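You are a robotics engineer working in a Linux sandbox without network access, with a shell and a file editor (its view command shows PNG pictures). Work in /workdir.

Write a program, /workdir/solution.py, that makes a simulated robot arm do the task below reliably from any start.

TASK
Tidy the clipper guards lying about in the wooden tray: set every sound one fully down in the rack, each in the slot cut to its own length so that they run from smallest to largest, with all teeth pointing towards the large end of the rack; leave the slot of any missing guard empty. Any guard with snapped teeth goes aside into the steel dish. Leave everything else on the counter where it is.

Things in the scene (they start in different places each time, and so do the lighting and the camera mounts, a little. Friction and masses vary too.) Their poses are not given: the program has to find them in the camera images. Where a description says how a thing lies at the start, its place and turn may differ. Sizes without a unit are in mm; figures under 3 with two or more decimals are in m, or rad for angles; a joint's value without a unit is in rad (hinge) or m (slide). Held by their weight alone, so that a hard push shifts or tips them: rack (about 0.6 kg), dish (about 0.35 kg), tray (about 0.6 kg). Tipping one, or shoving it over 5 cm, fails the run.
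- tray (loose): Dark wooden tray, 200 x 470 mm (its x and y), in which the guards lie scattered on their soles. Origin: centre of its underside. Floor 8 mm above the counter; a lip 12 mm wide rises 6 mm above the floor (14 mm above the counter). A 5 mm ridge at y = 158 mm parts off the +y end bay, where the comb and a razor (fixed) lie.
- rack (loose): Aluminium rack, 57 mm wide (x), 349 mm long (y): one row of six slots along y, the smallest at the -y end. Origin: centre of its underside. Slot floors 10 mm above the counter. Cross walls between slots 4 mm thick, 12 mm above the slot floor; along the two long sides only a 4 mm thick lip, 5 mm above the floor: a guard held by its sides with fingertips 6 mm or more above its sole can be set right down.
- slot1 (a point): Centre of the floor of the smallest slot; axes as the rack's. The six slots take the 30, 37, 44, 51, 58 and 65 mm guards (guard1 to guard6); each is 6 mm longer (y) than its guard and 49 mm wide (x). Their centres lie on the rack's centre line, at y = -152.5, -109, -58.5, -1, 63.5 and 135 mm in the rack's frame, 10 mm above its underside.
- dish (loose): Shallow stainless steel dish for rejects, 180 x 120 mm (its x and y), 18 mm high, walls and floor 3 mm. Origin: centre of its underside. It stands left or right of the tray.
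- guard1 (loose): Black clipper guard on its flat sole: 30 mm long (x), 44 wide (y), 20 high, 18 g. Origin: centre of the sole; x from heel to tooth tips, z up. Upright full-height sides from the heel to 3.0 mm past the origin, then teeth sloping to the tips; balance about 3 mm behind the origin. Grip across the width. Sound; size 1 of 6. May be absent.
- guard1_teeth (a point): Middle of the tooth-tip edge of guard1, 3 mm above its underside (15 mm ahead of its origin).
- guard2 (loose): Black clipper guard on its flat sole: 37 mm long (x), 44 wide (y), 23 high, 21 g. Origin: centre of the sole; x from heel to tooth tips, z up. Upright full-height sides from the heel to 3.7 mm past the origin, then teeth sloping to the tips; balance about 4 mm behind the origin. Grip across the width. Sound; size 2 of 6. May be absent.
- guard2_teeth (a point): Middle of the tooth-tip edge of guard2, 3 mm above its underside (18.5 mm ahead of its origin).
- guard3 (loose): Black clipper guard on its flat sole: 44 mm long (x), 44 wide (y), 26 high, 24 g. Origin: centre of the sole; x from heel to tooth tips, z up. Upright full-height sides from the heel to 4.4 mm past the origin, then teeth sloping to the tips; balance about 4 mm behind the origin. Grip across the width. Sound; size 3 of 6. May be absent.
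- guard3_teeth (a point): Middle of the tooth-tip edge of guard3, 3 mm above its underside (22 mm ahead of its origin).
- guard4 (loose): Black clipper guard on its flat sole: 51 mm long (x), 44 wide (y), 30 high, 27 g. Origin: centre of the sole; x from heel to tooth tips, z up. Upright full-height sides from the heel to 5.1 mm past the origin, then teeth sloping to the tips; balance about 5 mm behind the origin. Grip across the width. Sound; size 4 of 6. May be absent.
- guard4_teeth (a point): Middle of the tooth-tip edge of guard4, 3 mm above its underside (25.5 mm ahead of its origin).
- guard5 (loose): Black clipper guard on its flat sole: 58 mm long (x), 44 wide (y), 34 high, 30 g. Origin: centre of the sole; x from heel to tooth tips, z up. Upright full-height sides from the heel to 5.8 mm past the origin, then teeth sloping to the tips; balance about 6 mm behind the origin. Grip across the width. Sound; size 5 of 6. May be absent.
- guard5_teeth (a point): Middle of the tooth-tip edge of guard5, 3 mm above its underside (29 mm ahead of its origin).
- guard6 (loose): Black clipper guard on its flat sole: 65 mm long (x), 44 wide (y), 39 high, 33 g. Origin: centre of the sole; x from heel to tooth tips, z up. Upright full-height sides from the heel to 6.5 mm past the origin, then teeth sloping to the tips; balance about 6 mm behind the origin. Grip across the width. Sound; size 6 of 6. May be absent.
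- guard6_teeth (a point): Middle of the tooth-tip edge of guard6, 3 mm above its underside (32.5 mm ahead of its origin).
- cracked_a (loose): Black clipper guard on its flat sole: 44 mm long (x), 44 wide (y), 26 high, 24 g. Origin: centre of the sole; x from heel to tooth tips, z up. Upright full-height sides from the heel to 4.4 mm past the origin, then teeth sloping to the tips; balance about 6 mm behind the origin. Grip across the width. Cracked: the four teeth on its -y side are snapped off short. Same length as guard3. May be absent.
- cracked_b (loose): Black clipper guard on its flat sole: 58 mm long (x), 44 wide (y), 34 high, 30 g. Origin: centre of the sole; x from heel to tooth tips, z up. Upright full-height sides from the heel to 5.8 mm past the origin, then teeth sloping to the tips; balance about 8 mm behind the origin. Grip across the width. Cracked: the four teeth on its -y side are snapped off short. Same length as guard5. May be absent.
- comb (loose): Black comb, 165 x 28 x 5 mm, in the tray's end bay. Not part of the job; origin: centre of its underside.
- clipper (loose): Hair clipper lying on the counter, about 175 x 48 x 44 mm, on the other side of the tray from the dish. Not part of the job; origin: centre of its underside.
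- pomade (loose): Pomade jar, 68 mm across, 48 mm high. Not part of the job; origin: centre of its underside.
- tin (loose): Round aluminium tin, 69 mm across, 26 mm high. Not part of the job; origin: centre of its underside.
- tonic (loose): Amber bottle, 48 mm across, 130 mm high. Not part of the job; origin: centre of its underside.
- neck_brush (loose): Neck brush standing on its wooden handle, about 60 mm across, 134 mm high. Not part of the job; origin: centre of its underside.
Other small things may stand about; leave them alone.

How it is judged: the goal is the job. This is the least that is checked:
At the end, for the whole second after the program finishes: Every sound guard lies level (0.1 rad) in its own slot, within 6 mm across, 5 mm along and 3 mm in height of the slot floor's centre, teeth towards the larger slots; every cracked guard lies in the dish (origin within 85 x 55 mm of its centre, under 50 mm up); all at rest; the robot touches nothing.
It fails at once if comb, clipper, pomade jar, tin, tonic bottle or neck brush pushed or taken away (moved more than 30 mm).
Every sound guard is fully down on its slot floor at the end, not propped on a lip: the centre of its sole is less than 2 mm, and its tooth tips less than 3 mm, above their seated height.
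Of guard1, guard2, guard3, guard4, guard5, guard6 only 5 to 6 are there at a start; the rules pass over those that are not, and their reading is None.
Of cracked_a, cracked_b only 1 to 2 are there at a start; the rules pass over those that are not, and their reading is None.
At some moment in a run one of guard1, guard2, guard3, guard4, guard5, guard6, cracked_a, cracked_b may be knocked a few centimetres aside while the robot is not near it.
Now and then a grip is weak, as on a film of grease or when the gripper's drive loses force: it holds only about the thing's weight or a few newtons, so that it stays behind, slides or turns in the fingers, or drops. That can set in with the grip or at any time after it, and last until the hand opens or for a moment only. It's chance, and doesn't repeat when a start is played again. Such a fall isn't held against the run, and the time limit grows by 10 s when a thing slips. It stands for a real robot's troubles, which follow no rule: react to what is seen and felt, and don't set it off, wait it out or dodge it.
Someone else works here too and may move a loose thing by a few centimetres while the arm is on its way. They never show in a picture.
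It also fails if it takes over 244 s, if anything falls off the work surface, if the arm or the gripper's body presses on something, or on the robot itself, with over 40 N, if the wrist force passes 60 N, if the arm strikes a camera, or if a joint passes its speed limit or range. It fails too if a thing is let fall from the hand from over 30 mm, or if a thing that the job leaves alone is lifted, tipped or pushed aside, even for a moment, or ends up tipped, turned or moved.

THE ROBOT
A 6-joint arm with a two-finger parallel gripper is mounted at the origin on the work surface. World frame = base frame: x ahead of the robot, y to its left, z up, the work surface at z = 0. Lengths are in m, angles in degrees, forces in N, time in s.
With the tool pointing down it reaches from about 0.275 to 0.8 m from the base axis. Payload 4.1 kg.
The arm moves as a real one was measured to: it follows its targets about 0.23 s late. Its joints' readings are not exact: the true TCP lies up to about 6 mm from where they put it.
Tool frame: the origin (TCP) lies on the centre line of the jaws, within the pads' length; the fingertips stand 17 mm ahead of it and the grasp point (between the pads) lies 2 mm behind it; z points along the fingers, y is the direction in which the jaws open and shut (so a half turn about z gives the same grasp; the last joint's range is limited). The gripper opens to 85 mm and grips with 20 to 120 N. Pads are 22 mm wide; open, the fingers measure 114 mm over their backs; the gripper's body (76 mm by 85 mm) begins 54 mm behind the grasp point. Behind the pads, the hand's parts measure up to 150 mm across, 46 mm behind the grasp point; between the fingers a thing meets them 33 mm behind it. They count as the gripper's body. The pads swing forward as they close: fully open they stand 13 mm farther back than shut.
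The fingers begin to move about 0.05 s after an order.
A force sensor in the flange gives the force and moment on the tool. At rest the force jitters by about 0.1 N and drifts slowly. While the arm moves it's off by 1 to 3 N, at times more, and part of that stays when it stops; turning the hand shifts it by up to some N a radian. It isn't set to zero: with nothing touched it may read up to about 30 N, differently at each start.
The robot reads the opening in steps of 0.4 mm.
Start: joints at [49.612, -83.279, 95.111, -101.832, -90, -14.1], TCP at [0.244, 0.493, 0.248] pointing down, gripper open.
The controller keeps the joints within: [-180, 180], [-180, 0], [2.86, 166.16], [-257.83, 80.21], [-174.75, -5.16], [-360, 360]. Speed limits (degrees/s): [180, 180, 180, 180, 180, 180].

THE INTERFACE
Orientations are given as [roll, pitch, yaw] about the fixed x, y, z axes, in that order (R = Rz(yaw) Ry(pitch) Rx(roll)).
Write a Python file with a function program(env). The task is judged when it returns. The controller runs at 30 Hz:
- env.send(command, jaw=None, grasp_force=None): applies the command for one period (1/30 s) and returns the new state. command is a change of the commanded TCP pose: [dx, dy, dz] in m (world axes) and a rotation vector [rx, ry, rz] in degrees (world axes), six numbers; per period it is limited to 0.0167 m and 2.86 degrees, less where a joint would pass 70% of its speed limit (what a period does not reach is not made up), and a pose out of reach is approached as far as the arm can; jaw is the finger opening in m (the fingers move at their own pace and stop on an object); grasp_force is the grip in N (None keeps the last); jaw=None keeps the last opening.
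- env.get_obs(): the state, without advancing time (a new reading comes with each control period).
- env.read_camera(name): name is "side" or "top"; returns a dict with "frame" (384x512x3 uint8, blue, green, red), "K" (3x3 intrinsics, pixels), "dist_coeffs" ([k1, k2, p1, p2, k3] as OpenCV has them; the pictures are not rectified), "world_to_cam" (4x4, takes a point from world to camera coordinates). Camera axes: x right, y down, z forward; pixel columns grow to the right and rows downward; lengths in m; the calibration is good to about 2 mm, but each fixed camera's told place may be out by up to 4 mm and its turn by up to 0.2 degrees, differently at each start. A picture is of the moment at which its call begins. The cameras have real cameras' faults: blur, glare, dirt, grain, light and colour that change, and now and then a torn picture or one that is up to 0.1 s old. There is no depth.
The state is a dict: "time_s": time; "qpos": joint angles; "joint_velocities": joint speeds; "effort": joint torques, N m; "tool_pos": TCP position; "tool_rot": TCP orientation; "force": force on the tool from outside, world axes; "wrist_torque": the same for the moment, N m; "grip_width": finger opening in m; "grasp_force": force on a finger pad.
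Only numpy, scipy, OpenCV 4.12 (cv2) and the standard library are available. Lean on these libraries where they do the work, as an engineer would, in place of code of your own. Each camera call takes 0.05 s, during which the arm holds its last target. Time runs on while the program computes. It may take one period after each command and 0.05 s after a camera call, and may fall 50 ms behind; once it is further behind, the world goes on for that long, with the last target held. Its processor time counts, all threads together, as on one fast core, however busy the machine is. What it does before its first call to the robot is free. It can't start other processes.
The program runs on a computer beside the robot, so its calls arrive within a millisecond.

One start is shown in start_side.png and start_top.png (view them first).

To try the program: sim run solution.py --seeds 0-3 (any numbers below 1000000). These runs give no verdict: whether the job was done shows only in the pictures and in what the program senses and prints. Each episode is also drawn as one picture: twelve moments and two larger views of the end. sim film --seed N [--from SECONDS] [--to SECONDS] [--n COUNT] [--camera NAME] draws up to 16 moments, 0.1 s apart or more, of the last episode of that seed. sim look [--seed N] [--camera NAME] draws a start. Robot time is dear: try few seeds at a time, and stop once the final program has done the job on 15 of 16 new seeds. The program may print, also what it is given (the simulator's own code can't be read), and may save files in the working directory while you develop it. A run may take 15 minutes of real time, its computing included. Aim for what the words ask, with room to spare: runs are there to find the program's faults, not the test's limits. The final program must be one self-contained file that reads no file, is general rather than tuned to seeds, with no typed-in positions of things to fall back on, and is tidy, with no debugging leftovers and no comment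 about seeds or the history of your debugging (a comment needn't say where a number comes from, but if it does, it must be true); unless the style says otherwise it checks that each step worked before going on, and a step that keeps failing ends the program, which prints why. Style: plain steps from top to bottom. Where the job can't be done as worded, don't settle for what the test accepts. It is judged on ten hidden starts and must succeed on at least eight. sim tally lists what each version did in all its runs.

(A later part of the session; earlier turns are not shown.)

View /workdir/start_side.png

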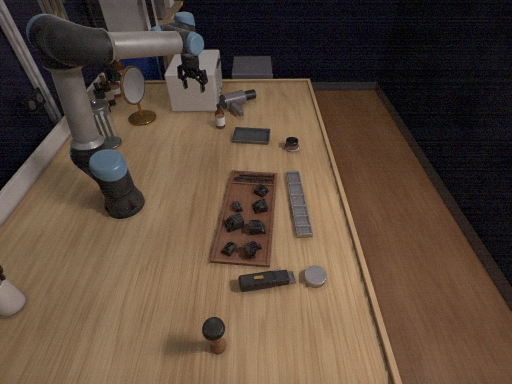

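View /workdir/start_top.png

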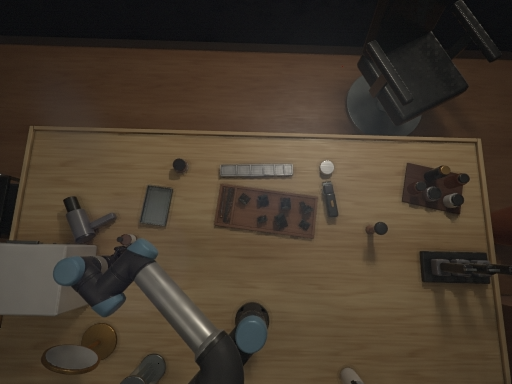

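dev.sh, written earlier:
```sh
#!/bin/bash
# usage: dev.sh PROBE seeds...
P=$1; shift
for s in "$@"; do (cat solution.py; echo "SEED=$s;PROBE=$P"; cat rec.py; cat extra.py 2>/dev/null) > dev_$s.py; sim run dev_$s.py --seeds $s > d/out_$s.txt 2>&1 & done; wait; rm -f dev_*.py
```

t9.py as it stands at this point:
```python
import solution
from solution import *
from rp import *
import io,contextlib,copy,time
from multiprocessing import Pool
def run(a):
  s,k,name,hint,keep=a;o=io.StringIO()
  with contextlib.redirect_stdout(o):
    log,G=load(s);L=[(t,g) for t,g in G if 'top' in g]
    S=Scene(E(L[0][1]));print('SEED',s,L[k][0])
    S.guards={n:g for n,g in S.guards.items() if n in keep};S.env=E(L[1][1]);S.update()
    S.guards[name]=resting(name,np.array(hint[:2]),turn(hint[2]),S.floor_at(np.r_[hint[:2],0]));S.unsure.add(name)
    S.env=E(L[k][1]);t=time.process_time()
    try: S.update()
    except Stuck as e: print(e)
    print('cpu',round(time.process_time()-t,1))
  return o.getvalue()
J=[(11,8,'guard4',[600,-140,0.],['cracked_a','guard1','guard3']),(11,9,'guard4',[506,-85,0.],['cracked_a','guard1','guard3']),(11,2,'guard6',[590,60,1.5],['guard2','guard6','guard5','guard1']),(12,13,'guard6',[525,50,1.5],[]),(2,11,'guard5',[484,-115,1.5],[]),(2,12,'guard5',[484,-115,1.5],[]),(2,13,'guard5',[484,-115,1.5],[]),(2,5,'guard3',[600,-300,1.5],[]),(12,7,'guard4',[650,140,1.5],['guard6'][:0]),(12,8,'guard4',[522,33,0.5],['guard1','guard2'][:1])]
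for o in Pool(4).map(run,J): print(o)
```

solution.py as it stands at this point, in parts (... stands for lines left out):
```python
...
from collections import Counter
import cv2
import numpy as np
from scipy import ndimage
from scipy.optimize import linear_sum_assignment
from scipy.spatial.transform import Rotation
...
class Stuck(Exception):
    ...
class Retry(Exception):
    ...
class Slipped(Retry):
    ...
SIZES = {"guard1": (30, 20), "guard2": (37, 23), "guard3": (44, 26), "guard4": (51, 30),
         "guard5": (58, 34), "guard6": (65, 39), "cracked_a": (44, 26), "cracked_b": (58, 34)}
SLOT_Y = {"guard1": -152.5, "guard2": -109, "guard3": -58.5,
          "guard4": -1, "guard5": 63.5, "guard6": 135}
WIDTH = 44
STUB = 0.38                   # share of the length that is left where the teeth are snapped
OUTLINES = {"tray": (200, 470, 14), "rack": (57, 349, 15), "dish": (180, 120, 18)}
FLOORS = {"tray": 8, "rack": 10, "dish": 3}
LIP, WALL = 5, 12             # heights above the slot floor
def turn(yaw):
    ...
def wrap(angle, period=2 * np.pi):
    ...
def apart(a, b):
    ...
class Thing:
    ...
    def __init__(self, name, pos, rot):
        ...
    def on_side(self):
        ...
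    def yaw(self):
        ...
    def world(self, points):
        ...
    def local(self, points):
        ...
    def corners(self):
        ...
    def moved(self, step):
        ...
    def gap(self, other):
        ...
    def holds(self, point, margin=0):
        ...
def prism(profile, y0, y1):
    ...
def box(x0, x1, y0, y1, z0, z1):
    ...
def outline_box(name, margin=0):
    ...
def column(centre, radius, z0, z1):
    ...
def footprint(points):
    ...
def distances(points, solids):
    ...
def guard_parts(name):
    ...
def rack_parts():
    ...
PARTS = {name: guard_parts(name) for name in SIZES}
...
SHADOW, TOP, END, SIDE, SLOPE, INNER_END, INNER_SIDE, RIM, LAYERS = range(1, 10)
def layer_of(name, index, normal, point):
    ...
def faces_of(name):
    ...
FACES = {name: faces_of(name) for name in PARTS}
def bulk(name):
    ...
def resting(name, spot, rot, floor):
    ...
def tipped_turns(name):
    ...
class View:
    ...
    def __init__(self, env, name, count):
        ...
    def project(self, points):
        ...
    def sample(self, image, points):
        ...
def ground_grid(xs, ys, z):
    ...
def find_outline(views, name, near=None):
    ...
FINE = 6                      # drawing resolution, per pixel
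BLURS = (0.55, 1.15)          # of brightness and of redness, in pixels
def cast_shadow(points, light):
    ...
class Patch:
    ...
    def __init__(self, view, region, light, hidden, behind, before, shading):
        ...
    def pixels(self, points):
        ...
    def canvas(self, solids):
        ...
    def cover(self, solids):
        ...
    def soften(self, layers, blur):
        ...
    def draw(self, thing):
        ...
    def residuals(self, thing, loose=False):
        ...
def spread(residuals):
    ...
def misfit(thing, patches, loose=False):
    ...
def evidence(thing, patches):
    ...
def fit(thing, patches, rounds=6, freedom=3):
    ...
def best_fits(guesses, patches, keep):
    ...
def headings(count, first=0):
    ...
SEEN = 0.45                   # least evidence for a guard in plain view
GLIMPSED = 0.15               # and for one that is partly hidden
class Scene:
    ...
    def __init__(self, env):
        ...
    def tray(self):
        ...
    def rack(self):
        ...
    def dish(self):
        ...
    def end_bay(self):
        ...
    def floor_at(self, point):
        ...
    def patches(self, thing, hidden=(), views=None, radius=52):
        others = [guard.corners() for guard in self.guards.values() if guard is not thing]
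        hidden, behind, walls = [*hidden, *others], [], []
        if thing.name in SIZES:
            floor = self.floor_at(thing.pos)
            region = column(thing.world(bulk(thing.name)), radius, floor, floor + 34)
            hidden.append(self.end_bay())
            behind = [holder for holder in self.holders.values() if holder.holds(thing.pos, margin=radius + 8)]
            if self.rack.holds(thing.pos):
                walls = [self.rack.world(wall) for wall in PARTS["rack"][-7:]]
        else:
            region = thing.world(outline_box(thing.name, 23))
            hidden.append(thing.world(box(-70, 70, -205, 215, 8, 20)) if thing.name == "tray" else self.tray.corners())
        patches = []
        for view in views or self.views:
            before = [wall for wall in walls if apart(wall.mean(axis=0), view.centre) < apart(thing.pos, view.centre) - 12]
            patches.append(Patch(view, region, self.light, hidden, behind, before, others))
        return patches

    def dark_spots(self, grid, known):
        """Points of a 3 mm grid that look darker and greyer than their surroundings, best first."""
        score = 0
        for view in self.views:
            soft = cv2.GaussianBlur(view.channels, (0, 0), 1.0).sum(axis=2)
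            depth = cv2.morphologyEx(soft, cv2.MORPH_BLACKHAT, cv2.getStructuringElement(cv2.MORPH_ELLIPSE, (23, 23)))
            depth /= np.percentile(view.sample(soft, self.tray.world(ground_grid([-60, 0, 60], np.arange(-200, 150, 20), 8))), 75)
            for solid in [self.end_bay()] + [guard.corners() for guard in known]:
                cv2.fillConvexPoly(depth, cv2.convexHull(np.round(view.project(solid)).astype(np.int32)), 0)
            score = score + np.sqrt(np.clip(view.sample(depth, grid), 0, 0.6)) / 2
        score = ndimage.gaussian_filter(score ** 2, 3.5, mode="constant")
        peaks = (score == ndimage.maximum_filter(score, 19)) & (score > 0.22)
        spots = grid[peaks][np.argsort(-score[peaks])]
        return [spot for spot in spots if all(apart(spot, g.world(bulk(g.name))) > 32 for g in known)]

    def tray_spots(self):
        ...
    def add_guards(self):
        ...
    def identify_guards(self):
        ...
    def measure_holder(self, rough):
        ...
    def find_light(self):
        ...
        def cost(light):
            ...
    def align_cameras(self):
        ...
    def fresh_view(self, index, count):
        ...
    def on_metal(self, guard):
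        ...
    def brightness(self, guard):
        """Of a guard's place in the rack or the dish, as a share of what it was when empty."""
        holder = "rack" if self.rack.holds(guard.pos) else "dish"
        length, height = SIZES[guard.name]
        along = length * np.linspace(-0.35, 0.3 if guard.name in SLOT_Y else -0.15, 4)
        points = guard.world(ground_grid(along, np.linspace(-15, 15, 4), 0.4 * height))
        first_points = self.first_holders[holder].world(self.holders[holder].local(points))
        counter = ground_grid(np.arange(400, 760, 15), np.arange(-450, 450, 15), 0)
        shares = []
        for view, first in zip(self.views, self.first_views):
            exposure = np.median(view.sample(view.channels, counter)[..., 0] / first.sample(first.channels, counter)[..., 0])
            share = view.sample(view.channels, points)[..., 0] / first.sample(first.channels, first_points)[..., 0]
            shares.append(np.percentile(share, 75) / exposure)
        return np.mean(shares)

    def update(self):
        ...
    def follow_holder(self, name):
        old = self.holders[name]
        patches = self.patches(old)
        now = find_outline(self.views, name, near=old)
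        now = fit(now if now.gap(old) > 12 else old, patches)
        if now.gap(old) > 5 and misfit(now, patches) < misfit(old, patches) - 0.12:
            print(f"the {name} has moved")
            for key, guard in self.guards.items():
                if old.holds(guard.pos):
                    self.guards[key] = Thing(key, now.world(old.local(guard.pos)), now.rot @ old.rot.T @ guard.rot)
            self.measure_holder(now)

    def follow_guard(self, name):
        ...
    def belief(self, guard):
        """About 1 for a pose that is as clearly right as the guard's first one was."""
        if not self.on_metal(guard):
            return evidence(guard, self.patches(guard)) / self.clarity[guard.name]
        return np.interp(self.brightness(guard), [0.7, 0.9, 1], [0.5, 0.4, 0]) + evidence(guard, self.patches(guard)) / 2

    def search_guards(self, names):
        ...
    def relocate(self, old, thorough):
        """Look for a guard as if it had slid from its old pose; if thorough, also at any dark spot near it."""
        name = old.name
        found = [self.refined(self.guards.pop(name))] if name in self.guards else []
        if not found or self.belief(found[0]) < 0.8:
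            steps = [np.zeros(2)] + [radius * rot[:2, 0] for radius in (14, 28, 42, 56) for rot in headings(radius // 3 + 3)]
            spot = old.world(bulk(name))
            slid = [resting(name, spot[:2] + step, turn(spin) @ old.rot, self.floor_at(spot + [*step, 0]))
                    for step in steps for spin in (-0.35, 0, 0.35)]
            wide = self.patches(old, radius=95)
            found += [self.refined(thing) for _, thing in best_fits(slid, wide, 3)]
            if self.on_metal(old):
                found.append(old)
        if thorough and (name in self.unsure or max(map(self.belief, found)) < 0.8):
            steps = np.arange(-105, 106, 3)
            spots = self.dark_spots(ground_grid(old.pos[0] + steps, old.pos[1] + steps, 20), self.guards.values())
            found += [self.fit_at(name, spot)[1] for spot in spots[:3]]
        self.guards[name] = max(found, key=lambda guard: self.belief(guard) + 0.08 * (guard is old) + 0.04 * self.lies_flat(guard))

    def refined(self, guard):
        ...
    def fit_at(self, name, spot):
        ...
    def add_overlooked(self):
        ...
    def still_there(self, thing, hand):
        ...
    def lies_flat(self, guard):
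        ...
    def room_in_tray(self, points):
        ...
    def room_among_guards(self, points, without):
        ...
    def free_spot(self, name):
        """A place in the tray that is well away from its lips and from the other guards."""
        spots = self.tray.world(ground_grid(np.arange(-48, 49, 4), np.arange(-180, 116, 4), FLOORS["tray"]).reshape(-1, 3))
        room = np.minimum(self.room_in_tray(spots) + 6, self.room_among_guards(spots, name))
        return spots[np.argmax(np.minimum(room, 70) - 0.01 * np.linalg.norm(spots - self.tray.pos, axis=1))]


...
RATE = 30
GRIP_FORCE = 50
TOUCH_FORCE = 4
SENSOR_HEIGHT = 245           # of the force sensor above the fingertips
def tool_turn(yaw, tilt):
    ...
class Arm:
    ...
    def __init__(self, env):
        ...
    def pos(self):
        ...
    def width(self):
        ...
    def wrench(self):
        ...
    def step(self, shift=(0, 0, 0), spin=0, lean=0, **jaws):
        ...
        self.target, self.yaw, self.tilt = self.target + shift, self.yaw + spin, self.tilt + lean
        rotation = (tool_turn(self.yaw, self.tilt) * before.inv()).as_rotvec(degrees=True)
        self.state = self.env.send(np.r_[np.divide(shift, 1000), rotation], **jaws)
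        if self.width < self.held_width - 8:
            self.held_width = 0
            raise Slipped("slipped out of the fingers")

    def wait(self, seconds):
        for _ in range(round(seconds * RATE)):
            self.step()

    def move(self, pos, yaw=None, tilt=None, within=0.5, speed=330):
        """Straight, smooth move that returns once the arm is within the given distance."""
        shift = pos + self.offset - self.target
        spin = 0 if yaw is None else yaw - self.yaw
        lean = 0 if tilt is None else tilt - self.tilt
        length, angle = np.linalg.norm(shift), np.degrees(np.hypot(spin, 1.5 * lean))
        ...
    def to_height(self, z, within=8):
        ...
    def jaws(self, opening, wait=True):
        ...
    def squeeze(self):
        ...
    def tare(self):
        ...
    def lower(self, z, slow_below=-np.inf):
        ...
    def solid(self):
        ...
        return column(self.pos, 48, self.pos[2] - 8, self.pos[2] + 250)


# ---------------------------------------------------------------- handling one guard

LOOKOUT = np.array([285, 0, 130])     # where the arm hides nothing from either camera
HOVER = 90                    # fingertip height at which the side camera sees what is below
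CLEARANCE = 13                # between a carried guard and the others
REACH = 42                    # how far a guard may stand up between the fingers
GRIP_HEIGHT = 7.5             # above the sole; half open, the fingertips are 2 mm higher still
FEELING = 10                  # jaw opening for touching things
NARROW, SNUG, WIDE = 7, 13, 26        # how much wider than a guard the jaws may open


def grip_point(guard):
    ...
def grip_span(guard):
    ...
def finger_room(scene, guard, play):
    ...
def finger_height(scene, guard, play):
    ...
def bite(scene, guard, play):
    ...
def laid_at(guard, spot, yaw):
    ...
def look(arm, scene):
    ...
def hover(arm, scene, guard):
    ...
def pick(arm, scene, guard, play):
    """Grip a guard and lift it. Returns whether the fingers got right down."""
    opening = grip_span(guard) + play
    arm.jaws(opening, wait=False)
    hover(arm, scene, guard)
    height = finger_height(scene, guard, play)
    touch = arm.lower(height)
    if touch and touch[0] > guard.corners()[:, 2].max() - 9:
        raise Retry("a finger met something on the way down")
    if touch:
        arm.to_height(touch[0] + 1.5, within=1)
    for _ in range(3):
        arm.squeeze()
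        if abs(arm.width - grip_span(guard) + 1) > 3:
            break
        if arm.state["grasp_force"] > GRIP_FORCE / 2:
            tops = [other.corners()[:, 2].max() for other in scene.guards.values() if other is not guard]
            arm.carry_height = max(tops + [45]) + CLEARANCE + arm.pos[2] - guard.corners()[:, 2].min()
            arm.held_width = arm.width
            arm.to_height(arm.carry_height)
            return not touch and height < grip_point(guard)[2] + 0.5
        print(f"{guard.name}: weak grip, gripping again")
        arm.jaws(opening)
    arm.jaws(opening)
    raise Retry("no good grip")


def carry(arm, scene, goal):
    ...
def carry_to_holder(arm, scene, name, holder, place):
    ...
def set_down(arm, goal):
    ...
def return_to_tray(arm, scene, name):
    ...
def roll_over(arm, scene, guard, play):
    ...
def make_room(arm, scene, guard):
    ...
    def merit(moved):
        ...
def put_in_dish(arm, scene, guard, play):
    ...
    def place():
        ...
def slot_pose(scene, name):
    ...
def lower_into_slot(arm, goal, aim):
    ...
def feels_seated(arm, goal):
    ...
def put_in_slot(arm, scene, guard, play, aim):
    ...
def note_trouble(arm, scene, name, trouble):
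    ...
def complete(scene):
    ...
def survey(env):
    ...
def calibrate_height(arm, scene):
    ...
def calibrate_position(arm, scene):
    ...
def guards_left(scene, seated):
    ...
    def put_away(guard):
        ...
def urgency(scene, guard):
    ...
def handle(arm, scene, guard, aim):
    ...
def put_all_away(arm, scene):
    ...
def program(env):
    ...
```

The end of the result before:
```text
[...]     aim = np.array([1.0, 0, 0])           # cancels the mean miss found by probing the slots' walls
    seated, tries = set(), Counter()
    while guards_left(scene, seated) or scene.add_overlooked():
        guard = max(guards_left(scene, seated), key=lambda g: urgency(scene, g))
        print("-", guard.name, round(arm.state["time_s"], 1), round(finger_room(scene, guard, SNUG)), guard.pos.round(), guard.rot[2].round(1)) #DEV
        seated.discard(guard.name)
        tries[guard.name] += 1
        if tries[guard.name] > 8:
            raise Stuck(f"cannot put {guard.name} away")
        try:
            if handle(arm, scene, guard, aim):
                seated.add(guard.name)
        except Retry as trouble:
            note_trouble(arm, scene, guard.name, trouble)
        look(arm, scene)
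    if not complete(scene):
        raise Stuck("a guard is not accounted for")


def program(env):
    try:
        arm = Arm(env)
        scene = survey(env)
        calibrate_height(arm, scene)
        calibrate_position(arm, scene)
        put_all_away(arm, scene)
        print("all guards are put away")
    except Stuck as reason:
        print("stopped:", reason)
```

```bash
cd /workdir && python3 - <<'E'
s=open('solution_dev.py').read()
def r(a,b):
    global s
    assert s.count(a)==1,(a,s.count(a))
    s=s.replace(a,b)
r('''    def wait(self, seconds):
        for _ in range(round(seconds * RATE)):
            self.step()

''','')
r('''            before = [wall for wall in walls if apart(wall.mean(axis=0), view.centre) < apart(thing.pos, view.centre) - 12]
''','''            nearer = apart(thing.pos, view.centre) - 12
            before = [wall for wall in walls if apart(wall.mean(axis=0), view.centre) < nearer]
''')
r('''        score = 0
        for view in self.views:
            soft''','''        score, wood = 0, self.tray.world(ground_grid([-60, 0, 60], np.arange(-200, 150, 20), FLOORS["tray"]))
        for view in self.views:
            soft''')
r('''view.sample(soft, self.tray.world(ground_grid([-60, 0, 60], np.arange(-200, 150, 20), 8))), 75)''','''view.sample(soft, wood), 75)''')
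r('''            exposure = np.median(view.sample(view.channels, counter)[..., 0] / first.sample(first.channels, counter)[..., 0])
            share = view.sample(view.channels, points)[..., 0] / first.sample(first.channels, first_points)[..., 0]
''','''            now, then = view.channels[..., 0], first.channels[..., 0]
            exposure = np.median(view.sample(now, counter) / first.sample(then, counter))
            share = view.sample(now, points) / first.sample(then, first_points)
''')
r('''        if not self.on_metal(guard):
            return evidence(guard, self.patches(guard)) / self.clarity[guard.name]
        return np.interp(self.brightness(guard), [0.7, 0.9, 1], [0.5, 0.4, 0]) + evidence(guard, self.patches(guard)) / 2
''','''        gain = evidence(guard, self.patches(guard))
        if not self.on_metal(guard):
            return gain / self.clarity[guard.name]
        return np.interp(self.brightness(guard), [0.7, 0.9, 1], [0.5, 0.4, 0]) + gain / 2
''')
r('''            steps = [np.zeros(2)] + [radius * rot[:2, 0] for radius in (14, 28, 42, 56) for rot in headings(radius // 3 + 3)]
''','''            steps = [np.zeros(2)] + [radius * rot[:2, 0] for radius in (14, 28, 42, 56)
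                                     for rot in headings(radius // 3 + 3)]
''')
r('''        self.guards[name] = max(found, key=lambda guard: self.belief(guard) + 0.08 * (guard is old) + 0.04 * self.lies_flat(guard))
''','''        self.guards[name] = max(found, key=lambda g: self.belief(g) + 0.08 * (g is old) + 0.04 * self.lies_flat(g))
''')
r('''        spots = self.tray.world(ground_grid(np.arange(-48, 49, 4), np.arange(-180, 116, 4), FLOORS["tray"]).reshape(-1, 3))
''','''        grid = ground_grid(np.arange(-48, 49, 4), np.arange(-180, 116, 4), FLOORS["tray"])
        spots = self.tray.world(grid.reshape(-1, 3))
''')
r('max(tops + [45]) + CLEARANCE','max(tops + [LOWEST_TOP]) + CLEARANCE')
r('''CLEARANCE = 13                # between a carried guard and the others
''','''CLEARANCE = 13                # between a carried guard and the tops of the others
LOWEST_TOP = 45               # those tops are taken to be at least this high
''')
r('''            for key, guard in self.guards.items():
                if old.holds(guard.pos):
                    self.guards[key] = Thing(key, now.world(old.local(guard.pos)), now.rot @ old.rot.T @ guard.rot)
            self.measure_holder(now)
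''','''            inside = [guard for guard in self.guards.values() if old.holds(guard.pos)]
            self.shift_guards(inside, old, now)
            self.measure_holder(now)
            self.shift_guards(inside, old, self.holders[name])

    def shift_guards(self, guards, old, new):
        """Move guards along with the holder that they are in."""
        for guard in guards:
            self.guards[guard.name] = Thing(guard.name, new.world(old.local(guard.pos)), new.rot @ old.rot.T @ guard.rot)
''')
r('''            self.guards[guard.name] = Thing(guard.name, new.world(old.local(guard.pos)), new.rot @ old.rot.T @ guard.rot)
''','''            pos, rot = new.world(old.local(guard.pos)), new.rot @ old.rot.T @ guard.rot
            self.guards[guard.name] = Thing(guard.name, pos, rot)
''')
open('solution_dev.py','w').write(s)
import re; s=''.join(l for l in open('/workdir/solution_dev.py') if '#DEV' not in l); s=re.sub(r'\n{4,}','\n\n\n',s); open('/workdir/solution.py','w').write(s)
E
awk 'length>120{print FILENAME":"FNR": "length}' solution.py; grep -n "DBG\|probe(\|\.wait(" solution.py; python3 -c "import solution"; python3 -m pyflakes solution.py 2>&1 | head; sed -n 10,22p solution.py; nproc; cat dev.sh; sim --help
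```

```text
import numpy as np
from scipy import ndimage
from scipy.optimize import linear_sum_assignment
from scipy.spatial.transform import Rotation

cv2.setNumThreads(1)


class Stuck(Exception):
    """A step keeps failing, so the program ends."""


class Retry(Exception):
4
#!/bin/bash
# usage: dev.sh PROBE seeds...
P=$1; shift
for s in "$@"; do (cat solution_dev.py; echo "SEED=$s;PROBE=$P"; cat rec.py; cat extra.py 2>/dev/null) > dev_$s.py; sim run dev_$s.py --seeds $s > d/out_$s.txt 2>&1 & done; wait; rm -f dev_*.py
usage: sim [-h] {run,look,film,tally} ...

positional arguments:
  {run,look,film,tally}

options:
  -h, --help            show this help message and exit
```

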